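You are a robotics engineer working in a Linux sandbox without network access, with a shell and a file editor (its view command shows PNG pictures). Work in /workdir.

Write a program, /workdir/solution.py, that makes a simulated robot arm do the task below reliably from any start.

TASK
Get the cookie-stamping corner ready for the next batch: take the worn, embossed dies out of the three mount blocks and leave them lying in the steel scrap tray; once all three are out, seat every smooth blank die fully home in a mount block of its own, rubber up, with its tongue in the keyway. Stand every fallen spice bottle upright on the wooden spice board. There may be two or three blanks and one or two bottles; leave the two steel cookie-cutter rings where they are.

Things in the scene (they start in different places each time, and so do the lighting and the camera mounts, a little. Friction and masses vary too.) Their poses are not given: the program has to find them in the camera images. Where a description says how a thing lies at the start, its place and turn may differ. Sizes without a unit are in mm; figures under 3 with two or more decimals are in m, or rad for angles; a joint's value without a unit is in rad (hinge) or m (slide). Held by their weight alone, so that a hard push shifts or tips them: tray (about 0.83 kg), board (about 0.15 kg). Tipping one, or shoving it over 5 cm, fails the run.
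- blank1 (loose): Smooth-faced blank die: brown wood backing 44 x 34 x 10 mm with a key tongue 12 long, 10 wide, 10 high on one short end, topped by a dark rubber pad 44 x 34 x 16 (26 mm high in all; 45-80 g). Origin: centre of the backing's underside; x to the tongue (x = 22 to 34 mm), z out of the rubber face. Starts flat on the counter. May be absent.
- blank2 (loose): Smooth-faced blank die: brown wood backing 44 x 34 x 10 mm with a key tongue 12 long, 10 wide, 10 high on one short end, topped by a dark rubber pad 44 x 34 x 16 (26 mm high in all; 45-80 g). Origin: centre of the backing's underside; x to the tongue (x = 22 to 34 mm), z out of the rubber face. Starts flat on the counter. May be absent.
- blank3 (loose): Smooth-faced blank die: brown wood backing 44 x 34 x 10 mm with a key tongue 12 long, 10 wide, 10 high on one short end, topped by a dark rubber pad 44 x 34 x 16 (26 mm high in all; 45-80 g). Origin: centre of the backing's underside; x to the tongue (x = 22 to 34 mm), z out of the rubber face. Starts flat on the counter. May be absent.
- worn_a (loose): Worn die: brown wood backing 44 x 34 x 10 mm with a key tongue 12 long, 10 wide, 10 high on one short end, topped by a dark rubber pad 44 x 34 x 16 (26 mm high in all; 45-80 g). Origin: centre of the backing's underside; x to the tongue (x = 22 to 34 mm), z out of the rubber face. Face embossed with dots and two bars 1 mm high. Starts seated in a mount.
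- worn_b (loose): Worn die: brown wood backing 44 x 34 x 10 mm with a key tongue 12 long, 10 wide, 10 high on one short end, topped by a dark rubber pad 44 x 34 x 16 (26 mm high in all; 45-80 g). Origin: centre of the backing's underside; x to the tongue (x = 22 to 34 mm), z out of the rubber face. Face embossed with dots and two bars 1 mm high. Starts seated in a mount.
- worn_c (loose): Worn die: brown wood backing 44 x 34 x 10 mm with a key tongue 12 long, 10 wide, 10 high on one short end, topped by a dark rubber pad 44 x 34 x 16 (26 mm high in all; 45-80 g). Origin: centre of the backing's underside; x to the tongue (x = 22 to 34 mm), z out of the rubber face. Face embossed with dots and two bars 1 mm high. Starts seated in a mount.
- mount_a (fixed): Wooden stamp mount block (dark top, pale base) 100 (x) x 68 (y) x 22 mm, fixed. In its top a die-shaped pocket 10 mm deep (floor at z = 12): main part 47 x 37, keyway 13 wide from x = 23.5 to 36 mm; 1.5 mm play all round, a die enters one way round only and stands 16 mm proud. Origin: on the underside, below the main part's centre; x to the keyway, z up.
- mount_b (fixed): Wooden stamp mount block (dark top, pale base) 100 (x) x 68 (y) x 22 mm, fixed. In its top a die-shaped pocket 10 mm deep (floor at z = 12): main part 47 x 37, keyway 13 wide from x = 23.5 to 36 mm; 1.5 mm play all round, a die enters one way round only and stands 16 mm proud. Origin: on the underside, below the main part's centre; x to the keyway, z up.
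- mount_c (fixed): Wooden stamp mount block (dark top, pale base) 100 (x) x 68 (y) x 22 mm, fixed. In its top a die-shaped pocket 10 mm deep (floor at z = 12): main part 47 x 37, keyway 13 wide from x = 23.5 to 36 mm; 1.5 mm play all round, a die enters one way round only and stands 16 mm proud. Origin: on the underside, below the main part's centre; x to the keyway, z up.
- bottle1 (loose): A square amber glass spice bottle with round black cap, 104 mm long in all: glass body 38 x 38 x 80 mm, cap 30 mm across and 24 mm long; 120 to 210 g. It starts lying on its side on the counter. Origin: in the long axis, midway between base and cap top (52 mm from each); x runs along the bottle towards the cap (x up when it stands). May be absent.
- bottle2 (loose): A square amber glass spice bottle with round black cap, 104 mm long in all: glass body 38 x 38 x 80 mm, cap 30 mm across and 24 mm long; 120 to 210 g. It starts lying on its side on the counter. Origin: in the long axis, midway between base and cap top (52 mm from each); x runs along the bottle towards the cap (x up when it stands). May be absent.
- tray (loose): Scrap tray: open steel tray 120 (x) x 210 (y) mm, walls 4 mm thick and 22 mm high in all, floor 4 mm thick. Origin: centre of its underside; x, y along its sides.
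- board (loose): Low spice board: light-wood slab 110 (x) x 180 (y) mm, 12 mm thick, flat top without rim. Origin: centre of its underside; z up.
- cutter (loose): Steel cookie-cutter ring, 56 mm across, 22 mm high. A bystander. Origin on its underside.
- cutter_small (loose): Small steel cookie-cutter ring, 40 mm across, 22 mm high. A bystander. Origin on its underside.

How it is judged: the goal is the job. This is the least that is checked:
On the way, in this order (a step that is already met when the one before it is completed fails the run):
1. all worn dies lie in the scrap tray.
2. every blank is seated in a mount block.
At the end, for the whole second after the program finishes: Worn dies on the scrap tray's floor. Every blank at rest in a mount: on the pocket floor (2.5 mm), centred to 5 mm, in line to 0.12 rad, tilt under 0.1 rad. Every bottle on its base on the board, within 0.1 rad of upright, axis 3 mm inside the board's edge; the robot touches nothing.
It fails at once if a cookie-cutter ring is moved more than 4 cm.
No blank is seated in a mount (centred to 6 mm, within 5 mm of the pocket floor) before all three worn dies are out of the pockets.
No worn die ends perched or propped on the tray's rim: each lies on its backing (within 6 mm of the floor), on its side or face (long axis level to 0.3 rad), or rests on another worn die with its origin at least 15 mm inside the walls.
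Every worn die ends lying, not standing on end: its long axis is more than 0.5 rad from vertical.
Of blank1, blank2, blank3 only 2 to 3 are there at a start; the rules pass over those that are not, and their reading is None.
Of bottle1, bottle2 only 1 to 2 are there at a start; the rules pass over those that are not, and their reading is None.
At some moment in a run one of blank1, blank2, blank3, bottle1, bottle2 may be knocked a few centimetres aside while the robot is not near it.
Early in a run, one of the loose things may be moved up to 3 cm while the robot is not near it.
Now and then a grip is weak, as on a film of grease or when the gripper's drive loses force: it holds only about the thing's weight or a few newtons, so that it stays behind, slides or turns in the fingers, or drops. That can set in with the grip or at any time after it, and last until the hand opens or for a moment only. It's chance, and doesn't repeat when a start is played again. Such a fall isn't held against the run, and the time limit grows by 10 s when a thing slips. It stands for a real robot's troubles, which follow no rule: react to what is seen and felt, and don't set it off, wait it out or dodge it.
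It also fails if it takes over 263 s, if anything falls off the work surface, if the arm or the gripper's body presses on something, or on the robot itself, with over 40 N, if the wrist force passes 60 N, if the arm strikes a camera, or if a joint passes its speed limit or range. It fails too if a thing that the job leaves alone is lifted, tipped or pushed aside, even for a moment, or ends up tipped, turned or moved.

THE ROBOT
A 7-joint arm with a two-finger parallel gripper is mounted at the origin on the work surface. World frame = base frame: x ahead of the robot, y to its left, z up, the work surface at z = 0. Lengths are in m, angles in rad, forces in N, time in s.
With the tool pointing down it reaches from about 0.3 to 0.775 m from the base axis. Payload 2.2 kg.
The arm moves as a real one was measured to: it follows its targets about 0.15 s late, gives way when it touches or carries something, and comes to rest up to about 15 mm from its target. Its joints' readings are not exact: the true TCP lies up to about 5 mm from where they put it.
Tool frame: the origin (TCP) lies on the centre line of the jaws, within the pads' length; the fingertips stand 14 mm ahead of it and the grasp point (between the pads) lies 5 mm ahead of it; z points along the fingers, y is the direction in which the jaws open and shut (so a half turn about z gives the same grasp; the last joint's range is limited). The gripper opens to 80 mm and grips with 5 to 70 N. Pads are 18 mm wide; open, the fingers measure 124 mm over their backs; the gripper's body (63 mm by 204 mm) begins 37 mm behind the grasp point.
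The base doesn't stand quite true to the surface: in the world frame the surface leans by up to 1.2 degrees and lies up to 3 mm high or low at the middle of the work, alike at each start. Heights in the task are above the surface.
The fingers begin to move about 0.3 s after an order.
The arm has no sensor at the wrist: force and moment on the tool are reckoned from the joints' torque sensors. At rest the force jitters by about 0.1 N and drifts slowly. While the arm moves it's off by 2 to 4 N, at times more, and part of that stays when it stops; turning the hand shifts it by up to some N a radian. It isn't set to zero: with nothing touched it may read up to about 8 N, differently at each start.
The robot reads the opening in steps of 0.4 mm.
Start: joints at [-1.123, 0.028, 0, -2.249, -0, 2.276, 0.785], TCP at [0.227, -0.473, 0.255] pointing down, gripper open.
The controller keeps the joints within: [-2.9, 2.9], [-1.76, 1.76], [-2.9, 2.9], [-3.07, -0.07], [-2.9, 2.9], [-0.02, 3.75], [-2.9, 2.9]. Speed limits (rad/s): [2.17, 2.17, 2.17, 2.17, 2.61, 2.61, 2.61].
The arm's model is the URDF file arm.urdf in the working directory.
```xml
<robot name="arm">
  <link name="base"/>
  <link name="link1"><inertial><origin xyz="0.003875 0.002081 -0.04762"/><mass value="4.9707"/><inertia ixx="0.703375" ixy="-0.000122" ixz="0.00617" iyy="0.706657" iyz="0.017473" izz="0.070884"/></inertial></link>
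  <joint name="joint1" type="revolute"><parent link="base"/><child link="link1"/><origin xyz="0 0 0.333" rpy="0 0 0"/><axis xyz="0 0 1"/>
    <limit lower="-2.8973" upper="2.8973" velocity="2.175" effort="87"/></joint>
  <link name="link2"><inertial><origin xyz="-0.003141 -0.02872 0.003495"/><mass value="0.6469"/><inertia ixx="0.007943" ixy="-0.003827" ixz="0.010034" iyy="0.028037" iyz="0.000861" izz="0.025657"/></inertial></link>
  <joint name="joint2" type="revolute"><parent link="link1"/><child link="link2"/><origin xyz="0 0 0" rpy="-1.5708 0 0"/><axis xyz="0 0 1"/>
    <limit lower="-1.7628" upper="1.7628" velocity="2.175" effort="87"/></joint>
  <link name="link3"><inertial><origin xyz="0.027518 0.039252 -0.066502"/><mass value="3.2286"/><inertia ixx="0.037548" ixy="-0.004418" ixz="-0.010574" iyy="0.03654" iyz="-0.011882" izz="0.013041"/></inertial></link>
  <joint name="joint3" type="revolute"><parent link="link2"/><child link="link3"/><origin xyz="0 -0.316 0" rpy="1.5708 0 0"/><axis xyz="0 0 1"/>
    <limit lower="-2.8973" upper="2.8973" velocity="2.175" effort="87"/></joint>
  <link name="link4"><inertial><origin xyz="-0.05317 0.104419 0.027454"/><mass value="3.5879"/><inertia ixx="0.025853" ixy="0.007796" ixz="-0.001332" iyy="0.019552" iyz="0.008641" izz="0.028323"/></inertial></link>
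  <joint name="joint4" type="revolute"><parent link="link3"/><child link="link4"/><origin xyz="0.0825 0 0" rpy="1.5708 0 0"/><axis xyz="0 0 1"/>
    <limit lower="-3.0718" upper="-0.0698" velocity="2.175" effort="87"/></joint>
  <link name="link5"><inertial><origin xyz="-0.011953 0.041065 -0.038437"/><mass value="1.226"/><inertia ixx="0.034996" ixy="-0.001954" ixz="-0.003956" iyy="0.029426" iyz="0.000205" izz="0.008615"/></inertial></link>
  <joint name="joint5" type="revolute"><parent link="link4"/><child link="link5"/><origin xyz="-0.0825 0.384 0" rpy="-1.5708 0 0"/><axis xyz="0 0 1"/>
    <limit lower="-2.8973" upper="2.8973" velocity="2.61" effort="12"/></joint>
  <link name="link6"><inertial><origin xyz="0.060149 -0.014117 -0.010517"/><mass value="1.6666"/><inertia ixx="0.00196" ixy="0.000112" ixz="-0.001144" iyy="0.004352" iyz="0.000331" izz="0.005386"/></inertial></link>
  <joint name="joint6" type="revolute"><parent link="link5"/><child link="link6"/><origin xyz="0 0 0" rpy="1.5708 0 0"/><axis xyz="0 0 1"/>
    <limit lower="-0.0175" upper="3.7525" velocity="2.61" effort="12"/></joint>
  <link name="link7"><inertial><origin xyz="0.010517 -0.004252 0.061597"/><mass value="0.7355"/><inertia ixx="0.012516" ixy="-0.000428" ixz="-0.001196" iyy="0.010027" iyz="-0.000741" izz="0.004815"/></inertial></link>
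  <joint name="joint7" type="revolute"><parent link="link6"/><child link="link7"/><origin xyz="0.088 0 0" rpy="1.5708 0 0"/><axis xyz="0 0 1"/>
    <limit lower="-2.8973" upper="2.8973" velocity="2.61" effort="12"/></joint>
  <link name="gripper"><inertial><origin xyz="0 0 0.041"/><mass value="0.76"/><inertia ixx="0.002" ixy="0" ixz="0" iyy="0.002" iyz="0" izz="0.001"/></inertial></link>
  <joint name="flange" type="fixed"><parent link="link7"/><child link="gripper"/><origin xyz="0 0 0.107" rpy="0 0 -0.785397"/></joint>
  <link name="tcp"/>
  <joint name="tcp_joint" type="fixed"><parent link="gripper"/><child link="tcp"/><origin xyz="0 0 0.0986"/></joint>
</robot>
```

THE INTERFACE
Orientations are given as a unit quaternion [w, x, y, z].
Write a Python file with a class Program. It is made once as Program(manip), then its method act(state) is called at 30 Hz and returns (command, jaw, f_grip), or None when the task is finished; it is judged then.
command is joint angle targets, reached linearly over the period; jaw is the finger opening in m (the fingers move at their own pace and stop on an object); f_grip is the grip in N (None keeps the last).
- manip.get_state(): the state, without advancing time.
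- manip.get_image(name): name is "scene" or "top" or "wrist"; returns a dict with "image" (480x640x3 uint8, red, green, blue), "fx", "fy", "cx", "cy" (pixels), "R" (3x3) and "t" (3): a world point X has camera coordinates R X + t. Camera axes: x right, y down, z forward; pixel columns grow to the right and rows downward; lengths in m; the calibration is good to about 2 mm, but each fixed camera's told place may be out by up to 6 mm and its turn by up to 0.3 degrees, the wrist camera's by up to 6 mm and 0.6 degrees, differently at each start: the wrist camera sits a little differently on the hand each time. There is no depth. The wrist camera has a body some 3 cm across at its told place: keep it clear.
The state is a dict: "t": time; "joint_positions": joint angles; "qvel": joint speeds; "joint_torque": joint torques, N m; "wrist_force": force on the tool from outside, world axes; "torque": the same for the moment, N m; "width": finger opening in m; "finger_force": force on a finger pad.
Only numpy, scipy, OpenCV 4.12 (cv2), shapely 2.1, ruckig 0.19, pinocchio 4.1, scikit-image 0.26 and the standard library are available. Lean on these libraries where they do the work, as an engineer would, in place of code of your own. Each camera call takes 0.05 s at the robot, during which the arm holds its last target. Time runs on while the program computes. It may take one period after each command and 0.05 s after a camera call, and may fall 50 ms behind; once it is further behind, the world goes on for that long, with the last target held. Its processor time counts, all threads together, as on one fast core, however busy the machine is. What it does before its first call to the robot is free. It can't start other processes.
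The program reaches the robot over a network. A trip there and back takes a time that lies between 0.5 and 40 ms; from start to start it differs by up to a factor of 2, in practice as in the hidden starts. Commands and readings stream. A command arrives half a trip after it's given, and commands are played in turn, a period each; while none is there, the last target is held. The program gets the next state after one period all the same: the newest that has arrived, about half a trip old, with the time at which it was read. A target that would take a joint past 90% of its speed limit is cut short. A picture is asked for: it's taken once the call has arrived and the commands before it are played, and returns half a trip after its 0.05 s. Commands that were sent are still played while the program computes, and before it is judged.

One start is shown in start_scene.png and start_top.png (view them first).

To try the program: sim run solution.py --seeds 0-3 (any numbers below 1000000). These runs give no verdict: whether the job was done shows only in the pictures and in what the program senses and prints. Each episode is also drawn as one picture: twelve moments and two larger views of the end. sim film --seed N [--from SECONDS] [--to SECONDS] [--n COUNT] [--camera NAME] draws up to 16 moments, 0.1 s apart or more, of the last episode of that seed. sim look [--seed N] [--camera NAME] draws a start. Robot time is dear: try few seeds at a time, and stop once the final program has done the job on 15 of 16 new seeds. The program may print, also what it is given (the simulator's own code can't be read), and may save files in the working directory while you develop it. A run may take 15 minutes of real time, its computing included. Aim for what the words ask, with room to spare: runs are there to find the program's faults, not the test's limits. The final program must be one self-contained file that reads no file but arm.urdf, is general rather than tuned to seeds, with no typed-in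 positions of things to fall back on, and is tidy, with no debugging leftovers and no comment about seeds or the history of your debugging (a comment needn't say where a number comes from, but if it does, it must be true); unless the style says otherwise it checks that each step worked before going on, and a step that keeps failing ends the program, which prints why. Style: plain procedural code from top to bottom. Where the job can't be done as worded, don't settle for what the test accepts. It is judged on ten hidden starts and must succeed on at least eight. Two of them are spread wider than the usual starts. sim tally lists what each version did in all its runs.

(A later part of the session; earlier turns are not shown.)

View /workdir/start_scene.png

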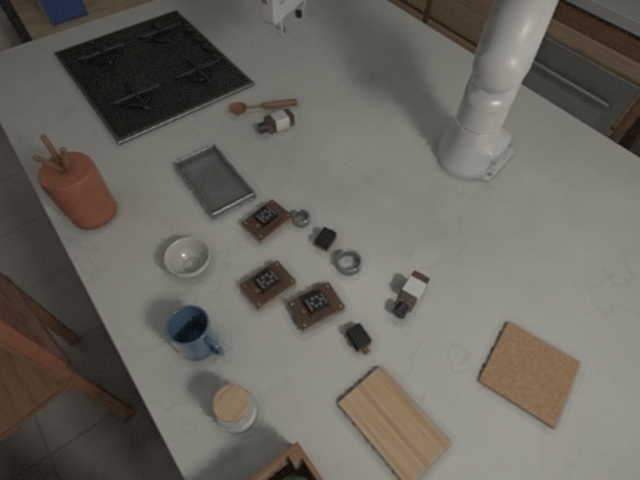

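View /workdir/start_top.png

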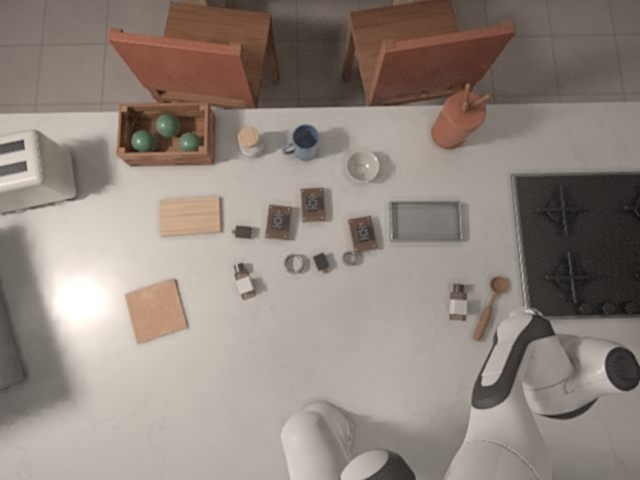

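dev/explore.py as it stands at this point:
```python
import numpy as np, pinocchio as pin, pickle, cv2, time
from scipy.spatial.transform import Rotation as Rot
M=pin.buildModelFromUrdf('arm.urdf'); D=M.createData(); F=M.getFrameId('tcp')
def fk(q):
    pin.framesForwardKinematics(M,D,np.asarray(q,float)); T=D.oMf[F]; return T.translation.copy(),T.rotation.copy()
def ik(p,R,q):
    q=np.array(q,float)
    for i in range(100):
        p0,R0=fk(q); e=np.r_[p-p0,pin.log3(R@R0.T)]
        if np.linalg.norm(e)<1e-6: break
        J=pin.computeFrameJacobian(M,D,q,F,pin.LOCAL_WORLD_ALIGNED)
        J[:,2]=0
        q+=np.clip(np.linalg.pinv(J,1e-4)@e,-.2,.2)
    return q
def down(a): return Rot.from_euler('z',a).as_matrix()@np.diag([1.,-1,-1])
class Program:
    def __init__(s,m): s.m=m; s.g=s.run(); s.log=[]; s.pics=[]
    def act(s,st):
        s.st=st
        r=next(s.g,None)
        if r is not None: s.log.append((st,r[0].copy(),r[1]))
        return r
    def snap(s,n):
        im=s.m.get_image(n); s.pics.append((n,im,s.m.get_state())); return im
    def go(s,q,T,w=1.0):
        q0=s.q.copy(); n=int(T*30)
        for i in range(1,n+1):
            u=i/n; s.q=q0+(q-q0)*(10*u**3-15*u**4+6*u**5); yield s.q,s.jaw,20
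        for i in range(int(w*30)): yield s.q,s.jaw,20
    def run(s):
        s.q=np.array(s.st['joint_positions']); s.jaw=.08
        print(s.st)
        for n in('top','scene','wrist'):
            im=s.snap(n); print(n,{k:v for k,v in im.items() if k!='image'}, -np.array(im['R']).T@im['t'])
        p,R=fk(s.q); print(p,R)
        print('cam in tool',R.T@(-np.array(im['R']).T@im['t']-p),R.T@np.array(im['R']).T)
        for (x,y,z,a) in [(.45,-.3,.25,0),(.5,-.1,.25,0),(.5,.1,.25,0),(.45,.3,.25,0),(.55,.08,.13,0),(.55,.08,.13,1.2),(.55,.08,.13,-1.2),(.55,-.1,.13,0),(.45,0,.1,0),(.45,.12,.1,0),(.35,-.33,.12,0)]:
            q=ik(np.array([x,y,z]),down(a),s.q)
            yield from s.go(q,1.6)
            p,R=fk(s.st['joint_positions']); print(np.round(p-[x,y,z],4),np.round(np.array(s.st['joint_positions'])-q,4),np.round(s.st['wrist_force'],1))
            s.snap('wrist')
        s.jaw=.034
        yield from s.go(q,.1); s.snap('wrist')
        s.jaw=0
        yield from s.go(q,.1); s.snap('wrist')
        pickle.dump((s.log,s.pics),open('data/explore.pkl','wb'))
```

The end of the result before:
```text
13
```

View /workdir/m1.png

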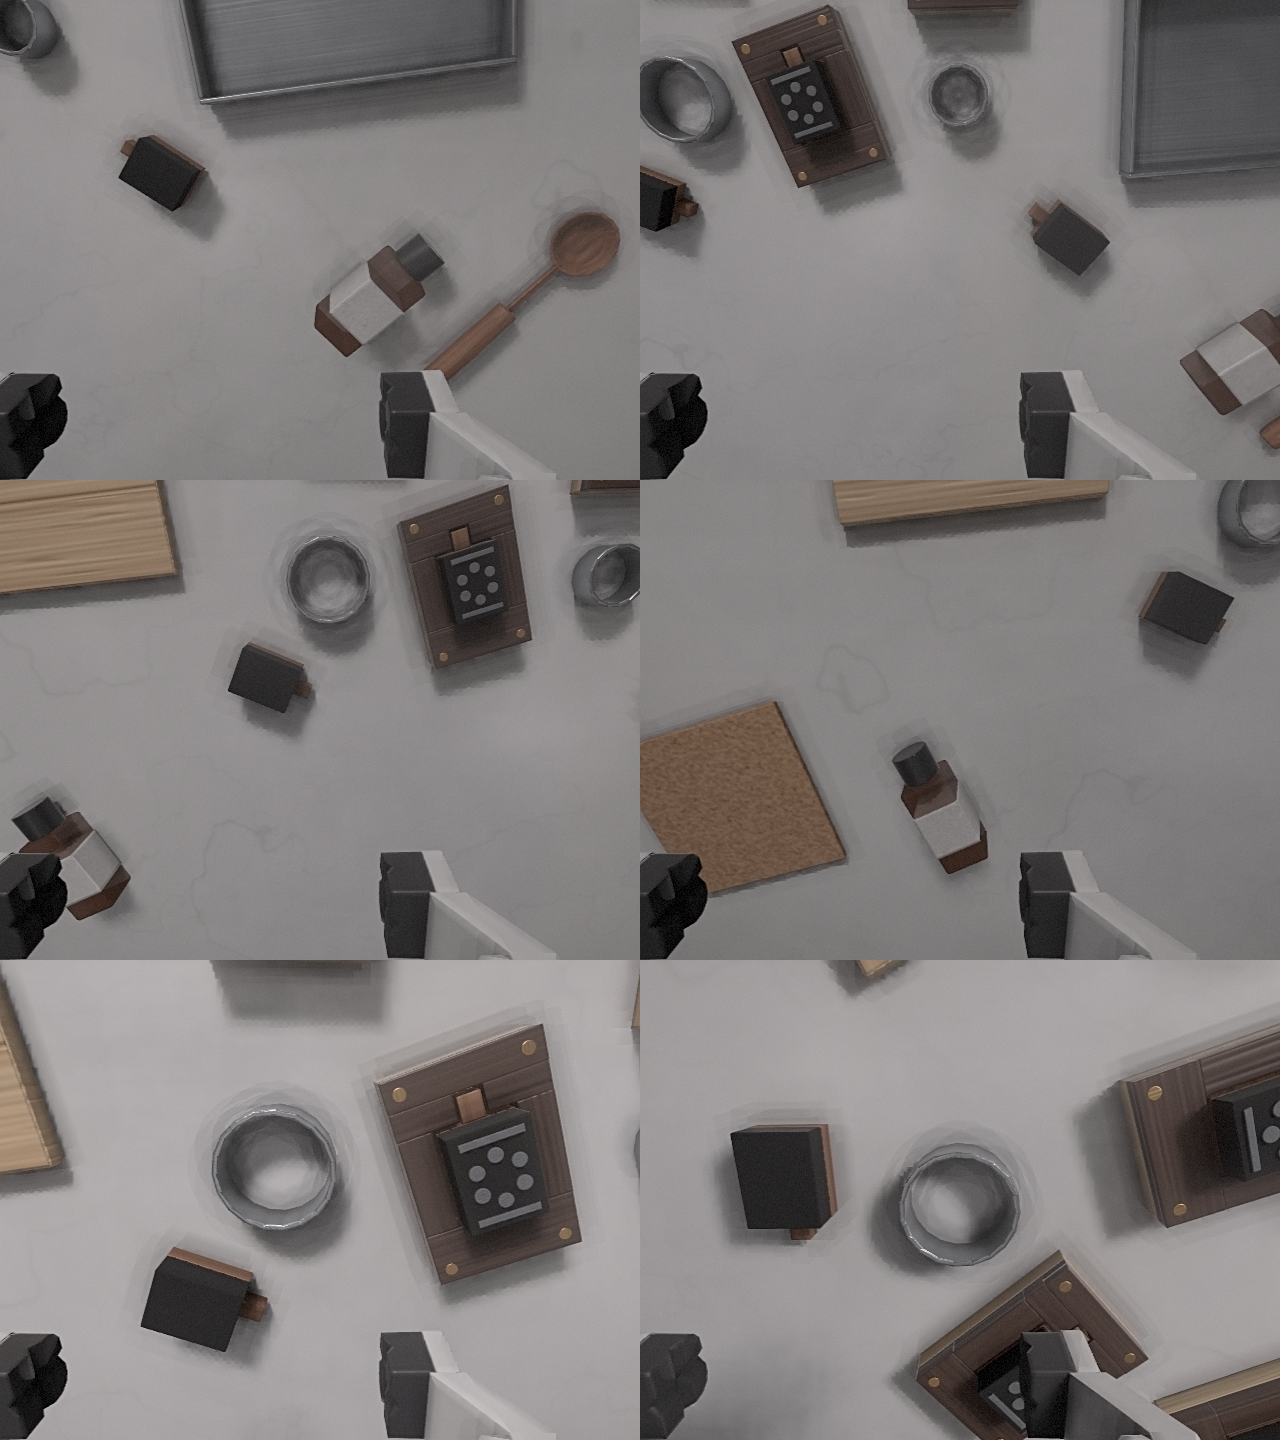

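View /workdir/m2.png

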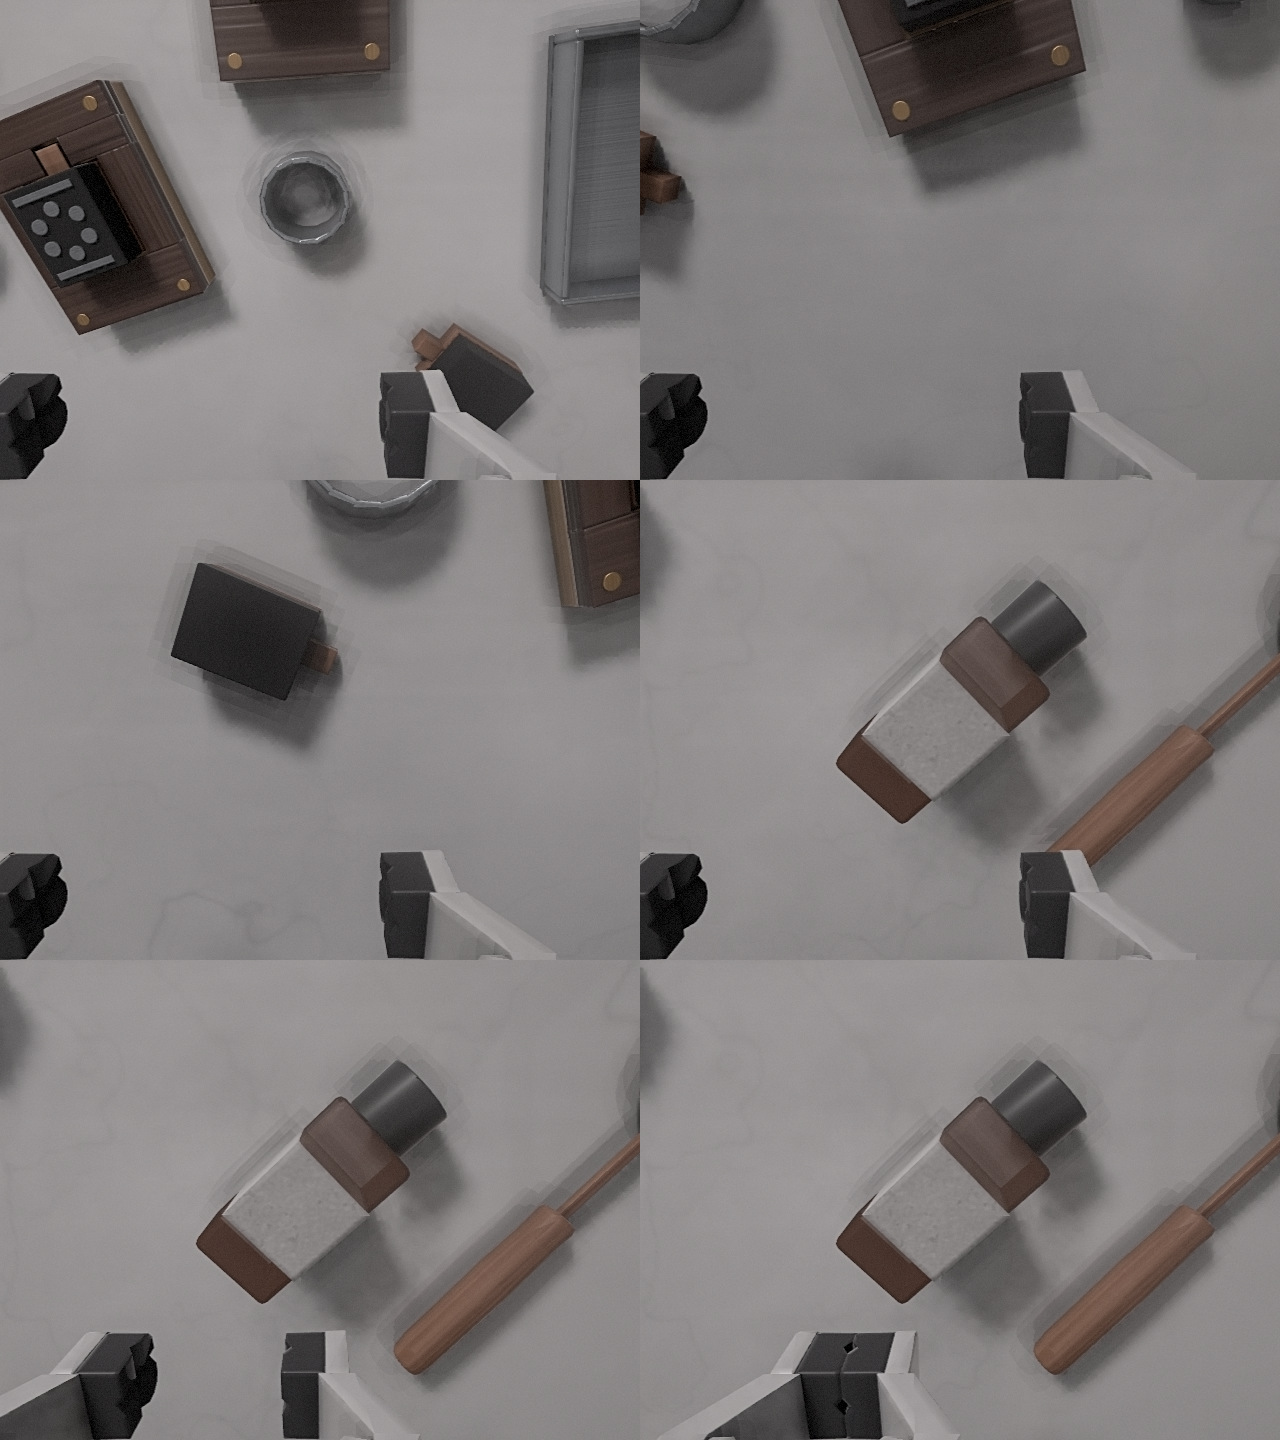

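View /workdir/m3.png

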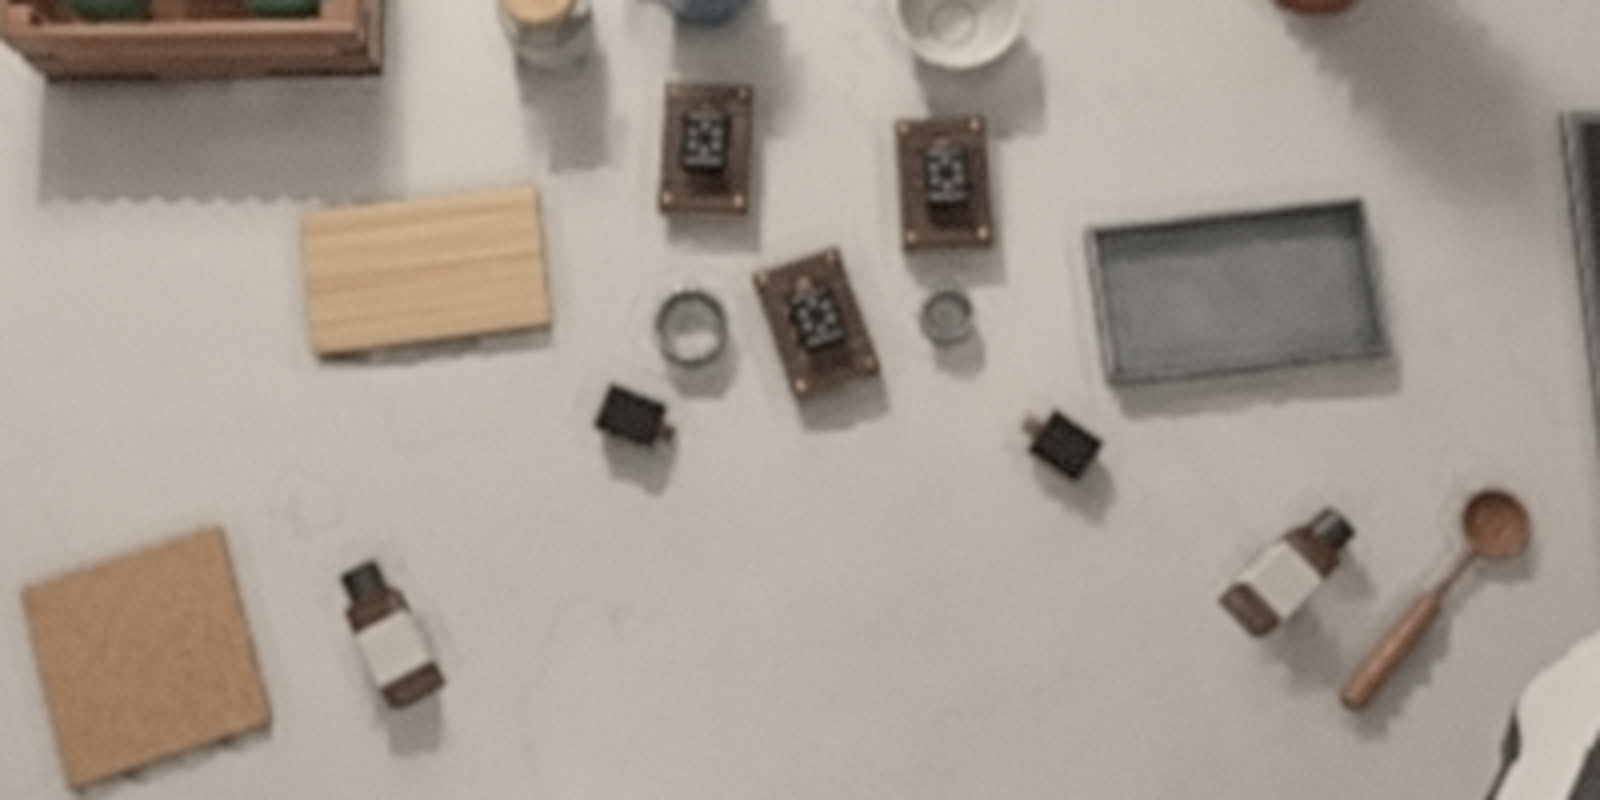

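```bash
cd /workdir; cat > dev/plot.py <<'EOF'
import cv2,numpy as np
def plot(t,series,fn,W=1500,H=170):
    rows=[]
    cols=[(255,0,0),(0,150,0),(0,0,255),(0,0,0),(200,0,200),(0,170,200),(170,170,0)]
    for name,Y in series:
        Y=np.array(Y,float); Y=Y.reshape(len(t),-1); im=np.full((H,W,3),255,np.uint8)
        lo,hi=np.nanmin(Y),np.nanmax(Y)+1e-9
        X=(np.array(t)-t[0])/(t[-1]-t[0])*(W-1)
        for s in np.arange(np.ceil(t[0]),t[-1]):
            x=int((s-t[0])/(t[-1]-t[0])*(W-1)); cv2.line(im,(x,0),(x,H),(230,230,230))
            cv2.putText(im,str(int(s)),(x,H-2),0,.3,(0,0,0))
        y0=int(H-5-(0-lo)/(hi-lo)*(H-10)); cv2.line(im,(0,y0),(W,y0),(180,180,180))
        for k in range(Y.shape[1]):
            cv2.polylines(im,[np.c_[X,H-5-(Y[:,k]-lo)/(hi-lo)*(H-10)].astype(np.int32)],False,cols[k%7],1,cv2.LINE_AA)
        cv2.putText(im,f'{name} [{lo:.4f},{hi:.4f}]',(5,14),0,.5,(0,0,0)); im[-1]=0; rows.append(im)
    cv2.imwrite(fn,np.vstack(rows))
EOF
python -c "
import sys;sys.path.insert(0,'dev')
from plot import *;import pickle
log,P=pickle.load(open('data/explore.pkl','rb'))
t=np.array([l[0]['t'] for l in log]);q=np.array([l[0]['joint_positions'] for l in log]);c=np.array([l[1] for l in log])
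e=q-np.array([np.interp(t-.15,t,c[:,j]) for j in range(7)]).T
plot(t,[(f'e{j}',np.c_[np.clip(e[:,j],-.05,.05),np.gradient(c[:,j])/np.abs(np.gradient(c[:,j])).max()*.03 if j not in (2,4) else 0*t]) for j in (0,1,2,3,5,6)]+[('F',[l[0]['wrist_force'] for l in log]),('w',[[l[0]['width'],l[2]] for l in log])],'m1.png')
print(np.diff(t)[:20]); print([round(l[0]['width'],4) for l in log[-66:]])
print(q[-10:])
"
```

View /workdir/m1.png

```text
[0.2    0.0333 0.0334 0.0333 0.0333 0.0334 0.0333 0.0333 0.0334 0.0333
 0.0333 0.0334 0.0333 0.0333 0.0334 0.0333 0.0333 0.0334 0.0333 0.0333]
[0.08, 0.08, 0.08, 0.08, 0.08, 0.08, 0.08, 0.08, 0.08, 0.08, 0.0792, 0.0772, 0.0745, 0.0713, 0.0682, 0.0651, 0.0619, 0.0584, 0.0553, 0.0517, 0.0486, 0.0451, 0.0419, 0.0384, 0.0361, 0.0353, 0.0345, 0.0341, 0.0341, 0.0341, 0.0341, 0.0341, 0.0341, 0.0341, 0.0341, 0.0341, 0.0341, 0.0341, 0.0341, 0.0341, 0.0341, 0.0341, 0.0341, 0.0333, 0.0314, 0.0286, 0.0255, 0.0223, 0.0192, 0.0157, 0.0125, 0.009, 0.0059, 0.0031, 0.0016, 0.0008, 0.0004, 0.0004, 0.0004, 0.0004, 0.0004, 0.0004, 0.0004, 0.0004, 0.0004, 0.0004]
[[-7.37730379e-01  2.09174939e-01 -1.64418893e-02 -2.47196946e+00
   8.60259903e-07  2.70307477e+00  4.54077050e-02]
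 [-7.37723840e-01  2.09155497e-01 -1.64553224e-02 -2.47198380e+00
   1.09821668e-05  2.70308132e+00  4.54349651e-02]
 [-7.37737573e-01  2.09125937e-01 -1.64508152e-02 -2.47196259e+00
  -1.28222527e-05  2.70308200e+00  4.54204162e-02]
 [-7.37745470e-01  2.09160303e-01 -1.64564673e-02 -2.47199137e+00
  -7.13334116e-06  2.70308549e+00  4.54313544e-02]
 [-7.37748604e-01  2.09167372e-01 -1.64561286e-02 -2.47199691e+00
  -2.02245075e-05  2.70307227e+00  4.54425891e-02]
 [-7.37719571e-01  2.09154063e-01 -1.64587330e-02 -2.47198467e+00
   3.19564555e-06  2.70307478e+00  4.54302379e-02]
 [-7.37731056e-01  2.09169106e-01 -1.64641624e-02 -2.47197502e+00
   7.17693696e-06  2.70307261e+00  4.54435954e-02]
 [-7.37733834e-01  2.09172704e-01 -1.64397632e-02 -2.47197610e+00
   1.03531353e-05  2.70308084e+00  4.54297770e-02]
 [-7.37733999e-01  2.09137637e-01 -1.64608282e-02 -2.47198677e+00
   1.26929432e-06  2.70308077e+00  4.54345260e-02]
 [-7.37740201e-01  2.09169069e-01 -1.64673784e-02 -2.47197186e+00
  -1.64643617e-05  2.70308591e+00  4.54325118e-02]]
```

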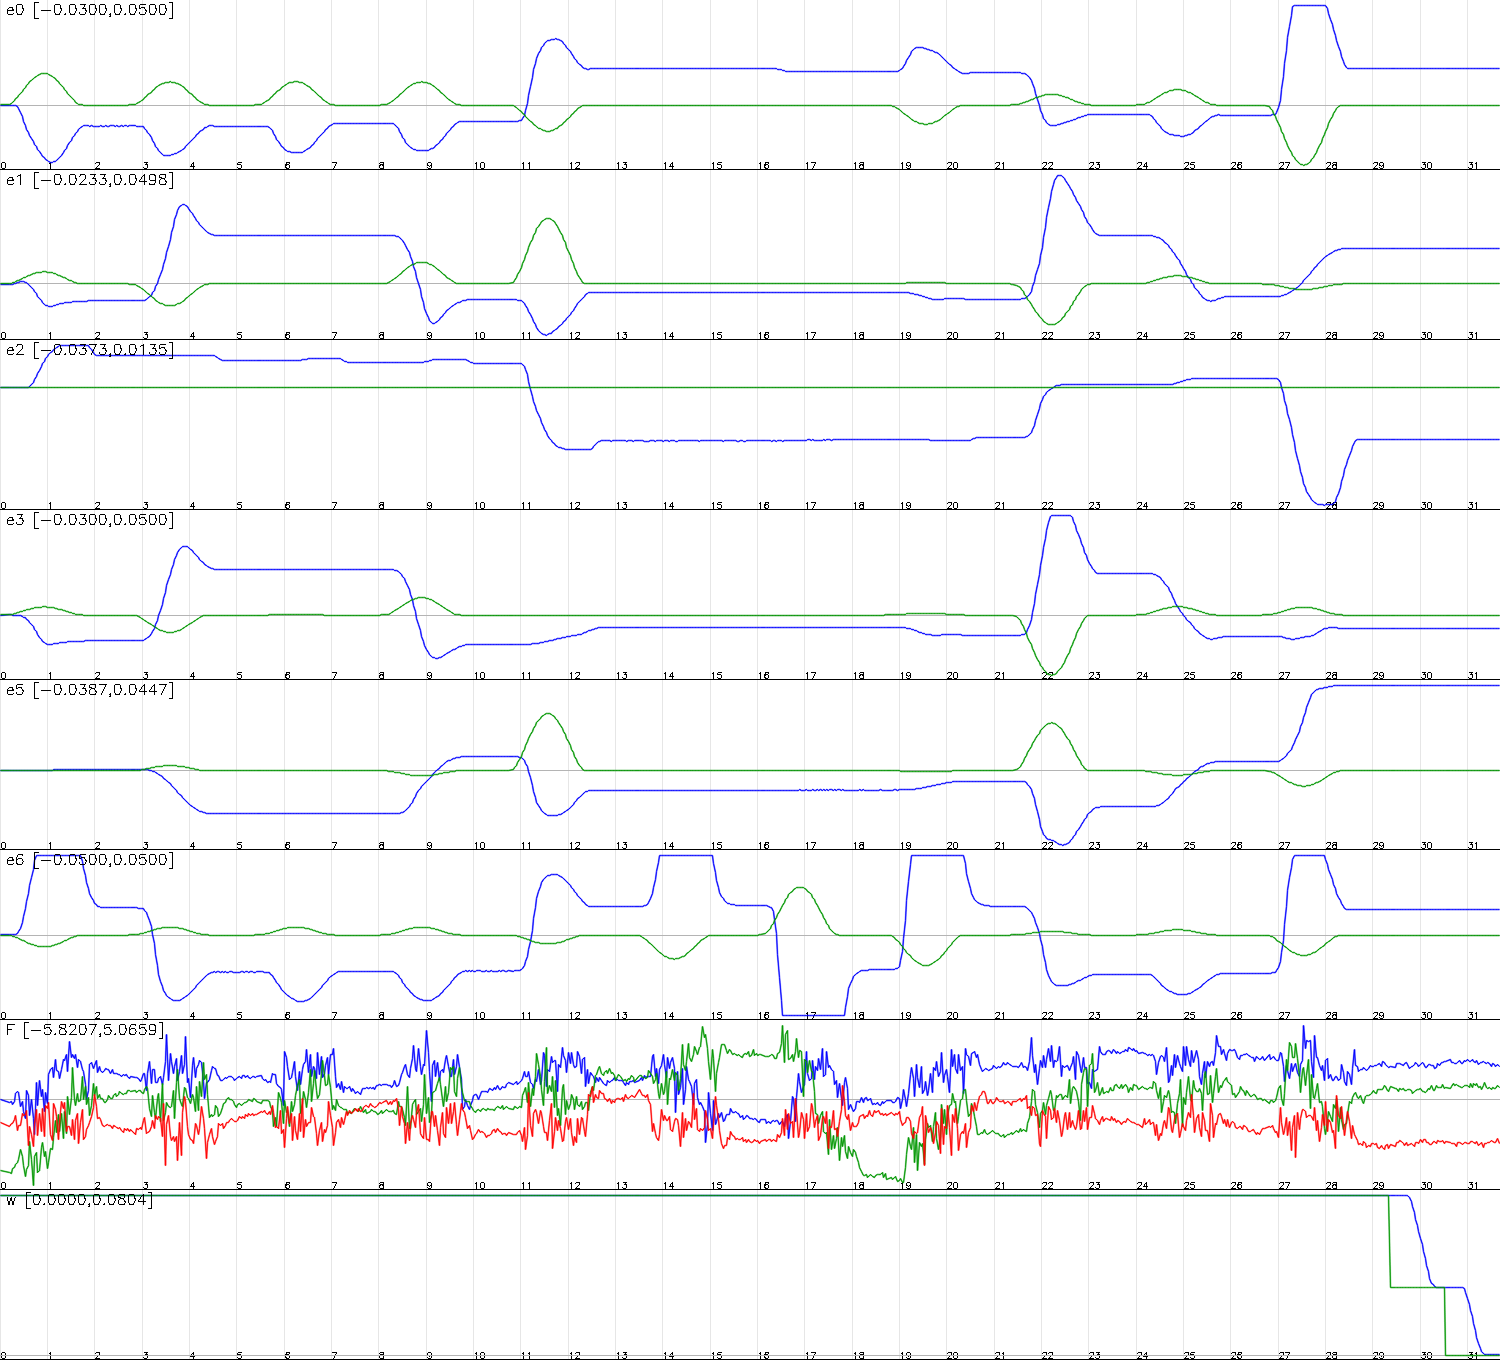

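```bash
cd /workdir; cat > dev/ident.py <<'EOF'
import sys;sys.path.insert(0,'dev')
from plot import *;import pickle
from explore import *
from scipy.optimize import least_squares
log,P=pickle.load(open('data/explore.pkl','rb'))
t=np.array([l[0]['t'] for l in log]);q=np.array([l[0]['joint_positions'] for l in log]);c=np.array([l[1] for l in log]);v=np.array([l[0]['qvel'] for l in log])
a=np.gradient(v,t,axis=0)
J=np.array([pin.computeFrameJacobian(M,D,x,F,pin.LOCAL_WORLD_ALIGNED).copy() for x in q])
tau=np.array([pin.rnea(M,D,x,y,z).copy()-pin.computeGeneralizedGravity(M,D,x) for x,y,z in zip(q,v,a)])
JL=np.einsum('nki,nkj->nij',J[:,:3],J[:,:3]);JR=np.einsum('nki,nkj->nij',J[:,3:],J[:,3:])
mv=np.abs(v)>.015
print(mv.sum(0))
Kq=np.array([40,30,50,25,35,25,10.]);Dq=np.array([4,6,5,5,3,2,1.])
def net(x):
    cd=np.array([np.interp(t-x[0],t,c[:,j]) for j in range(7)]).T
    K=x[1]*JL+x[2]*JR+np.diag(Kq*x[5]);Dm=x[3]*JL+x[4]*JR+np.diag(Dq*x[6])
    return np.einsum('nij,nj->ni',K,cd-q)-np.einsum('nij,nj->ni',Dm,v)-tau-x[7]*a
def res(x):
    return np.r_[(net(x)-x[8:15]*np.sign(v)-x[15:22])[mv],.01*x[8:],100*(x[5]-1)]
r=least_squares(res,np.r_[.05,400,15,37,2,1,1,.1,np.ones(7)*.5,np.zeros(7)],loss='soft_l1',f_scale=.1)
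np.set_printoptions(precision=3,suppress=True);print(r.x,np.std(r.fun))
n=net(r.x)
plot(t,[(f'n{j}',np.c_[n[:,j],v[:,j]]) for j in range(7)],'m1.png')
EOF
python dev/ident.py
```

View /workdir/m1.png

```text
[360 143  84 172   0  98 462]
[  0.085 471.524  -4.268  33.52   -0.343   0.998   1.246   0.032   1.116
   0.409   0.337   0.797   0.      0.745   0.059  -0.189  -0.837   0.143
   0.416  -0.     -0.173   0.028] 0.19909166537095974
```

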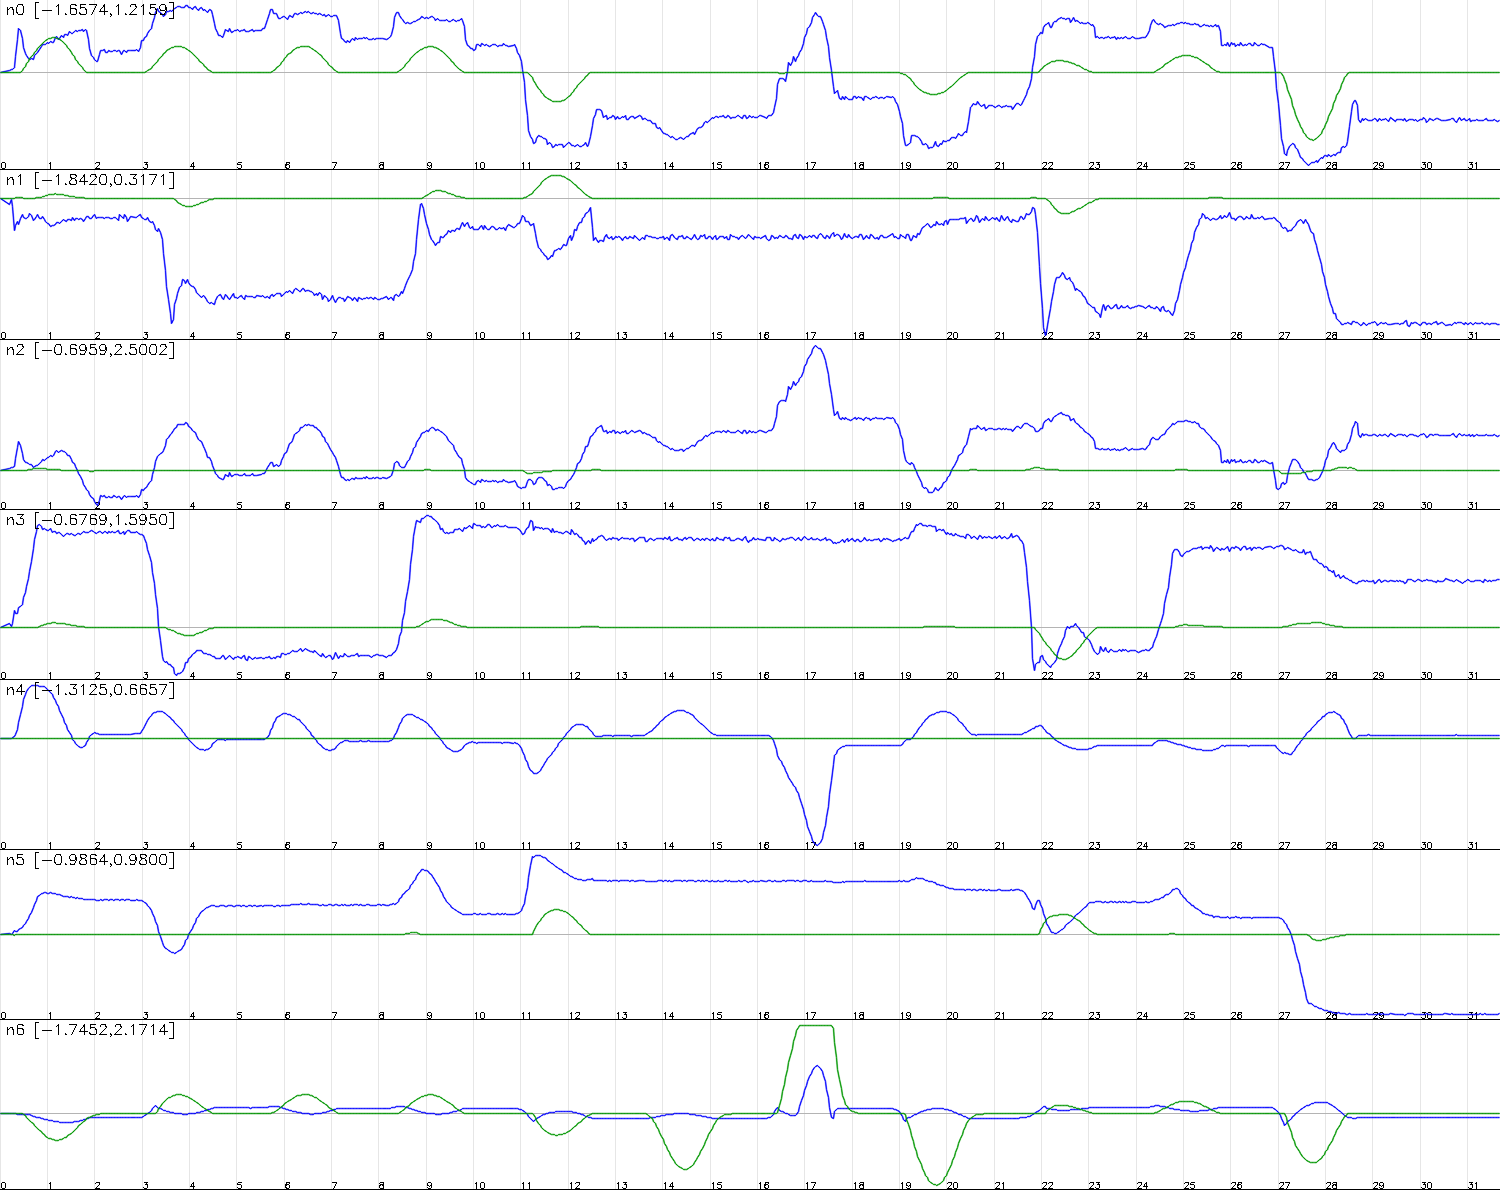

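```bash
cd /workdir; cat > dev/explore2.py <<'EOF'
EOF
python - <<'EOF'
s=open('/workdir/dev/explore.py').read()
s=s[:s.index("    def run(s):")]+'''    def run(s):
        s.q=np.array(s.st['joint_positions']); s.jaw=.08
        for n in('top','scene','wrist'): im=s.snap(n)
        p,R=fk(s.q)
        print('cam in tool',R.T@(-np.array(im['R']).T@im['t']-p),R.T@np.array(im['R']).T,im['fx'],im['cx'],im['cy'])
        q0=ik(np.array([.45,0,.3]),down(0),s.q)
        yield from s.go(q0,1.8,.3)
        rng=np.random.default_rng(0); w=rng.uniform(.8,2.2,7); w2=rng.uniform(3,5,7)
        for i in range(420):
            t=i/30; env=np.sin(np.pi*i/420)**2
            s.q=q0+env*(np.array([.2,.12,.2,.15,.25,.25,.3])*np.sin(w*t)+.03*np.sin(w2*t))
            yield s.q,s.jaw,20
        s.jaw=0
        yield from s.go(ik(np.array([.36,0,.05]),down(0),s.q),1.5,.5)
        s.snap('wrist')
        f0=np.array(s.st['wrist_force']); z=.05
        while z>-.04 and s.st['wrist_force'][2]-f0[2]<18:
            z-=.0007; s.q=ik(np.array([.36,0,z]),down(0),s.q); yield s.q,s.jaw,20
        yield from s.go(s.q,.1,.5)
        print(z,fk(s.st['joint_positions'])[0],s.st['wrist_force']-f0)
        s.snap('wrist')
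        yield from s.go(ik(np.array([.36,0,.1]),down(0),s.q),1.5,.2)
        pickle.dump((s.log,s.pics),open('data/explore2.pkl','wb'))
'''
open('/workdir/dev/explore2.py','w').write(s)
EOF
sim run dev/explore2.py --seeds 2
cat > dev/ident.py <<'EOF'
import sys;sys.path.insert(0,'dev')
from plot import *;import pickle
from explore import *
from scipy.optimize import least_squares
log,P=pickle.load(open('data/explore2.pkl','rb'))
t=np.array([l[0]['t'] for l in log]);q=np.array([l[0]['joint_positions'] for l in log]);c=np.array([l[1] for l in log]);v=np.array([l[0]['qvel'] for l in log])
a=np.gradient(v,t,axis=0)
J=np.array([pin.computeFrameJacobian(M,D,x,F,pin.LOCAL_WORLD_ALIGNED).copy() for x in q])
tau=np.array([pin.rnea(M,D,x,y,z).copy()-pin.computeGeneralizedGravity(M,D,x) for x,y,z in zip(q,v,a)])
JL=np.einsum('nki,nkj->nij',J[:,:3],J[:,:3]);JR=np.einsum('nki,nkj->nij',J[:,3:],J[:,3:])
mv=(np.abs(v)>.03)&(t<17.8)[:,None]&(t>.5)[:,None]
print(mv.sum(0))
Kq=np.array([40,30,50,25,35,25,10.]);Dq=np.array([4,6,5,5,3,2,1.])
def net(x):
    cd=np.array([np.interp(t-x[0],t,c[:,j]) for j in range(7)]).T
    K=x[1]*JL+x[2]*JR+np.diag(Kq*x[29:36]);Dm=x[3]*JL+x[4]*JR+np.diag(x[22:29])
    return np.einsum('nij,nj->ni',K,cd-q)-np.einsum('nij,nj->ni',Dm,v)-tau*x[5]-x[7]*a
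def res(x):
    return np.r_[(net(x)-x[8:15]*np.sign(v)-x[15:22])[mv],.01*x[8:22],100*(x[29:36]-1),x[6]]
r=least_squares(res,np.r_[.05,400,15,37,2,1,1,.1,np.ones(7)*.5,np.zeros(7),Dq,np.ones(7)],loss='soft_l1',f_scale=.1)
np.set_printoptions(precision=3,suppress=True);print(r.x[:8],r.x[8:].reshape(4,7),np.std(r.fun))
n=net(r.x)
plot(t,[(f'n{j}',np.c_[np.clip(n[:,j],-2,2),v[:,j]]) for j in range(7)]+[('F',[l[0]['wrist_force'] for l in log])],'m1.png')
EOF
python dev/ident.py
```

View /workdir/m1.png

```text
seed 2: ran (24.0 s)
  peaks (forces smoothed over 0.04 s; joint_speed as a share of its limit): {'wrist_N': 15.33, 'joint_speed': 0.54}
  printed:
    cam in tool [ 0.06670264  0.02238018 -0.07865197] [[ 5.63015933e-04 -9.48636644e-01 -3.16367194e-01]
     [ 9.99999812e-01  4.56617805e-04  4.10445354e-04]
     [-2.44904609e-04 -3.16367365e-01  9.48636722e-01]] 429.05609996442826 326.2542064651097 244.51540213152649
    0.008000000000000049 [ 3.56261151e-01 -2.49223746e-04  1.32558903e-02] [-4.9507892   0.18552204  9.34658829]
seed 2 drawn, picture: /workdir/pics/film_2_2.png
1 run
[282 262 224 259 252 303 260]
[  0.113 120.204   3.324  -1.693   0.762   0.293   0.      0.069] [[ 0.557  0.346  0.494  0.333  0.633  0.778  0.299]
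 [-0.114 -0.364  0.144  0.122  0.117 -0.222  0.032]
 [ 4.865  4.877  5.046  4.648  3.41   2.025  0.913]
 [ 1.     1.     0.999  1.     1.     1.     1.   ]] 0.19425147362125206
```

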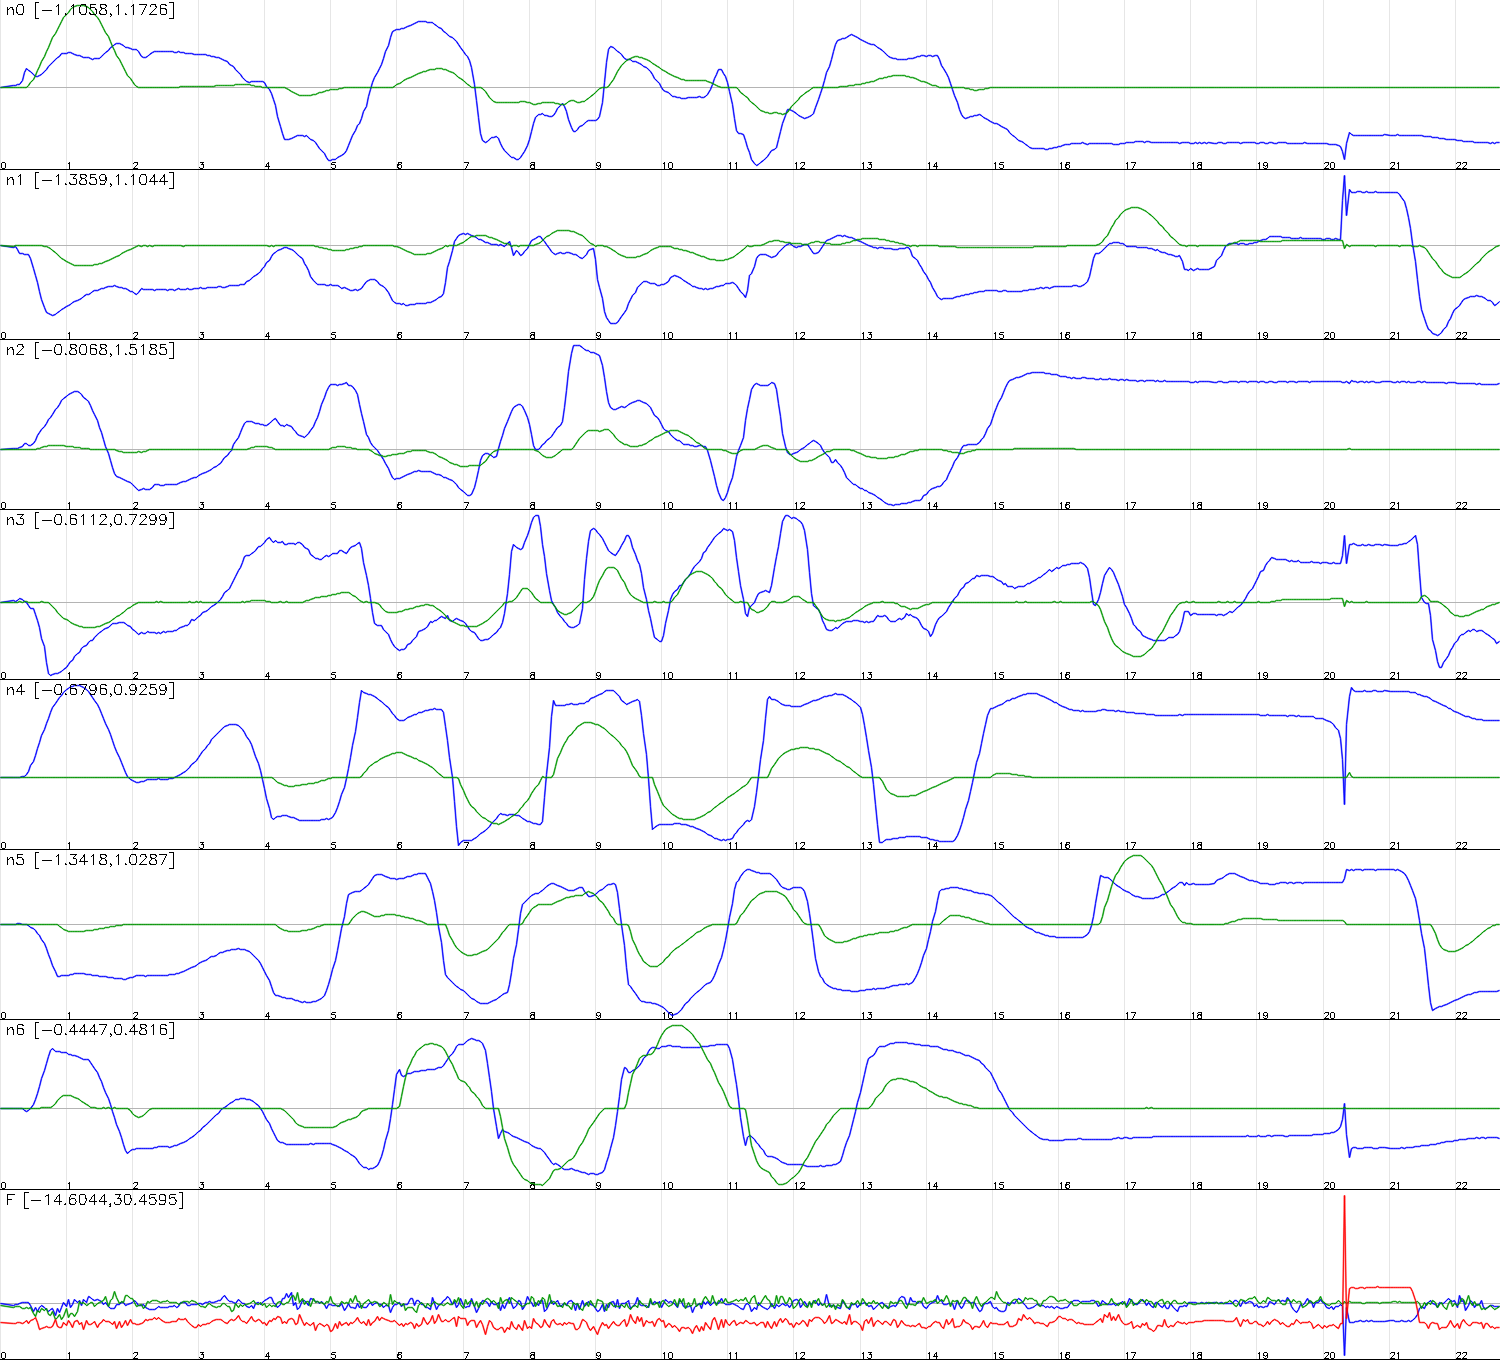

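```bash
cd /workdir; which gcc cc g++ clang; cat > dev/ident2.py <<'EOF'
import os; os.environ['OMP_NUM_THREADS']='1'
import sys;sys.path.insert(0,'dev')
from plot import *;import pickle
from explore import *
log,P=pickle.load(open('data/explore2.pkl','rb'))
t=np.array([l[0]['t'] for l in log]);q=np.array([l[0]['joint_positions'] for l in log]);c=np.array([l[1] for l in log]);v=np.array([l[0]['qvel'] for l in log])
dt=1/150; T=np.arange(t[1],19.8,dt)
ip=lambda Y:np.array([np.interp(T,t,Y[:,j]) for j in range(7)]).T
Q,V=ip(q),ip(v)
J=np.array([pin.computeFrameJacobian(M,D,x,F,pin.LOCAL_WORLD_ALIGNED).copy() for x in Q])
Mm=np.array([pin.crba(M,D,x).copy() for x in Q]); Mm=np.triu(Mm)+np.triu(Mm,1).transpose(0,2,1)
C=np.array([pin.nonLinearEffects(M,D,x,y).copy()-pin.computeGeneralizedGravity(M,D,x) for x,y in zip(Q,V)])
JL=np.einsum('nki,nkj->nij',J[:,:3],J[:,:3]);JR=np.einsum('nki,nkj->nij',J[:,3:],J[:,3:])
I=np.eye(7)
def sim(X):
    B=len(X); qq=np.tile(Q[0],(B,1)); vv=np.zeros((B,7)); out=[]; fr=np.zeros((B,7))
    cd=np.array([[np.interp(T-x[0],t,c[:,j]) for j in range(7)] for x in X]).transpose(2,0,1)
    s=lambda i:X[:,i,None,None]; d=lambda i:X[:,i:i+7,None]*I
    f=X[:,20:27]
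    for n in range(len(T)):
        K=s(1)*JL[n]+s(2)*JR[n]+d(6); Dm=s(3)*JL[n]+s(4)*JR[n]+d(13); Mn=Mm[n]+s(5)*I
        A=np.linalg.inv(Mn+dt*Dm)
        b=(Mn@vv[...,None])[...,0]+dt*((K@(cd[n]-qq)[...,None])[...,0]-C[n]-X[:,27:34])
        vv=(A@(b-dt*fr)[...,None])[...,0]
        for it in range(3):
            for j in range(7):
                new=np.clip(fr[:,j]+vv[:,j]/(dt*A[:,j,j]),-f[:,j],f[:,j]); vv-=A[:,:,j]*(dt*(new-fr[:,j]))[:,None]; fr[:,j]=new
        qq=qq+dt*vv; out.append(qq)
    return np.array(out).transpose(1,0,2)
x=np.r_[.06,750,15,37,2,.1,[40,30,50,25,35,25,10.],[4,6,5,5,3,2,1.],[1.1,1,1,1,.9,.9,.4],[0,-.8,0,.4,0,0,0]]
sc=np.r_[.05,500,10,30,2,.1,[30]*7,[4]*7,[.5]*14]; lam=1e-3
def R(X):
    e=(sim(X)-Q)[:,::5]; pe=np.einsum('nij,bnj->bni',J[::5,:3],e)
    return np.concatenate([e,pe*2],2).reshape(len(X),-1)
np.set_printoptions(precision=3,suppress=True,linewidth=150)
for it in range(14):
    r=R(np.vstack([x,x+np.diag(sc*.01)])); Jr=(r[1:]-r[0]).T/.01
    cand=np.array([x-sc*np.linalg.solve(Jr.T@Jr+l*np.eye(len(x)),Jr.T@r[0]) for l in (1e-5,1e-4,1e-3,1e-2,.1)]); cand[:,:27]=np.abs(cand[:,:27])
    cs=R(cand).std(1); x=cand[np.nanargmin(cs)]; print(r[0].std(),cs.min())
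print(x[:6]);print(x[6:].reshape(4,7))
e=sim(x[None])[0]-Q
plot(T,[(f'e{j}',e[:,j]) for j in range(7)],'m1.png')
EOF
time python dev/ident2.py
```

```text
0.012416063328412955 0.002602614974362966
0.002602614974362966 0.0017249398276724711
0.0017249398276724711 0.0017128975553137528
0.0017128975553137528 0.001712793925009374
0.001712793925009374 0.0017127812443318265
0.0017127812443318265 0.0017127812571414052
0.0017127812571414052 0.0017127814185946735
0.0017127814185946735 0.001712781583239043
0.001712781583239043 0.0017127817197665307
0.0017127817197665307 0.0017127818265966369
0.0017127818265966369 0.0017127819091191394
0.0017127819091191394 0.0017127819732510566
0.0017127819732510566 0.0017127820238904674
0.0017127820238904674 0.0017127820647739923
[  0.107 533.499  13.182  29.964   2.188   0.079]
[[32.171 29.488 37.306 43.289 52.76  25.591 15.974]
 [ 4.135  6.544  4.077  6.374  5.513  2.257  1.636]
 [ 0.666  0.798  0.579  0.934  1.124  1.075  0.597]
 [-0.056 -0.836  0.222  0.464  0.229 -0.239  0.058]]
which: no gcc in (/usr/local/sbin:/usr/local/bin:/usr/sbin:/usr/bin:/sbin:/bin)
which: no cc in (/usr/local/sbin:/usr/local/bin:/usr/sbin:/usr/bin:/sbin:/bin)
which: no g++ in (/usr/local/sbin:/usr/local/bin:/usr/sbin:/usr/bin:/sbin:/bin)
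which: no clang in (/usr/local/sbin:/usr/local/bin:/usr/sbin:/usr/bin:/sbin:/bin)

real	0m18.350s
user	0m18.277s
sys	0m0.056s
```

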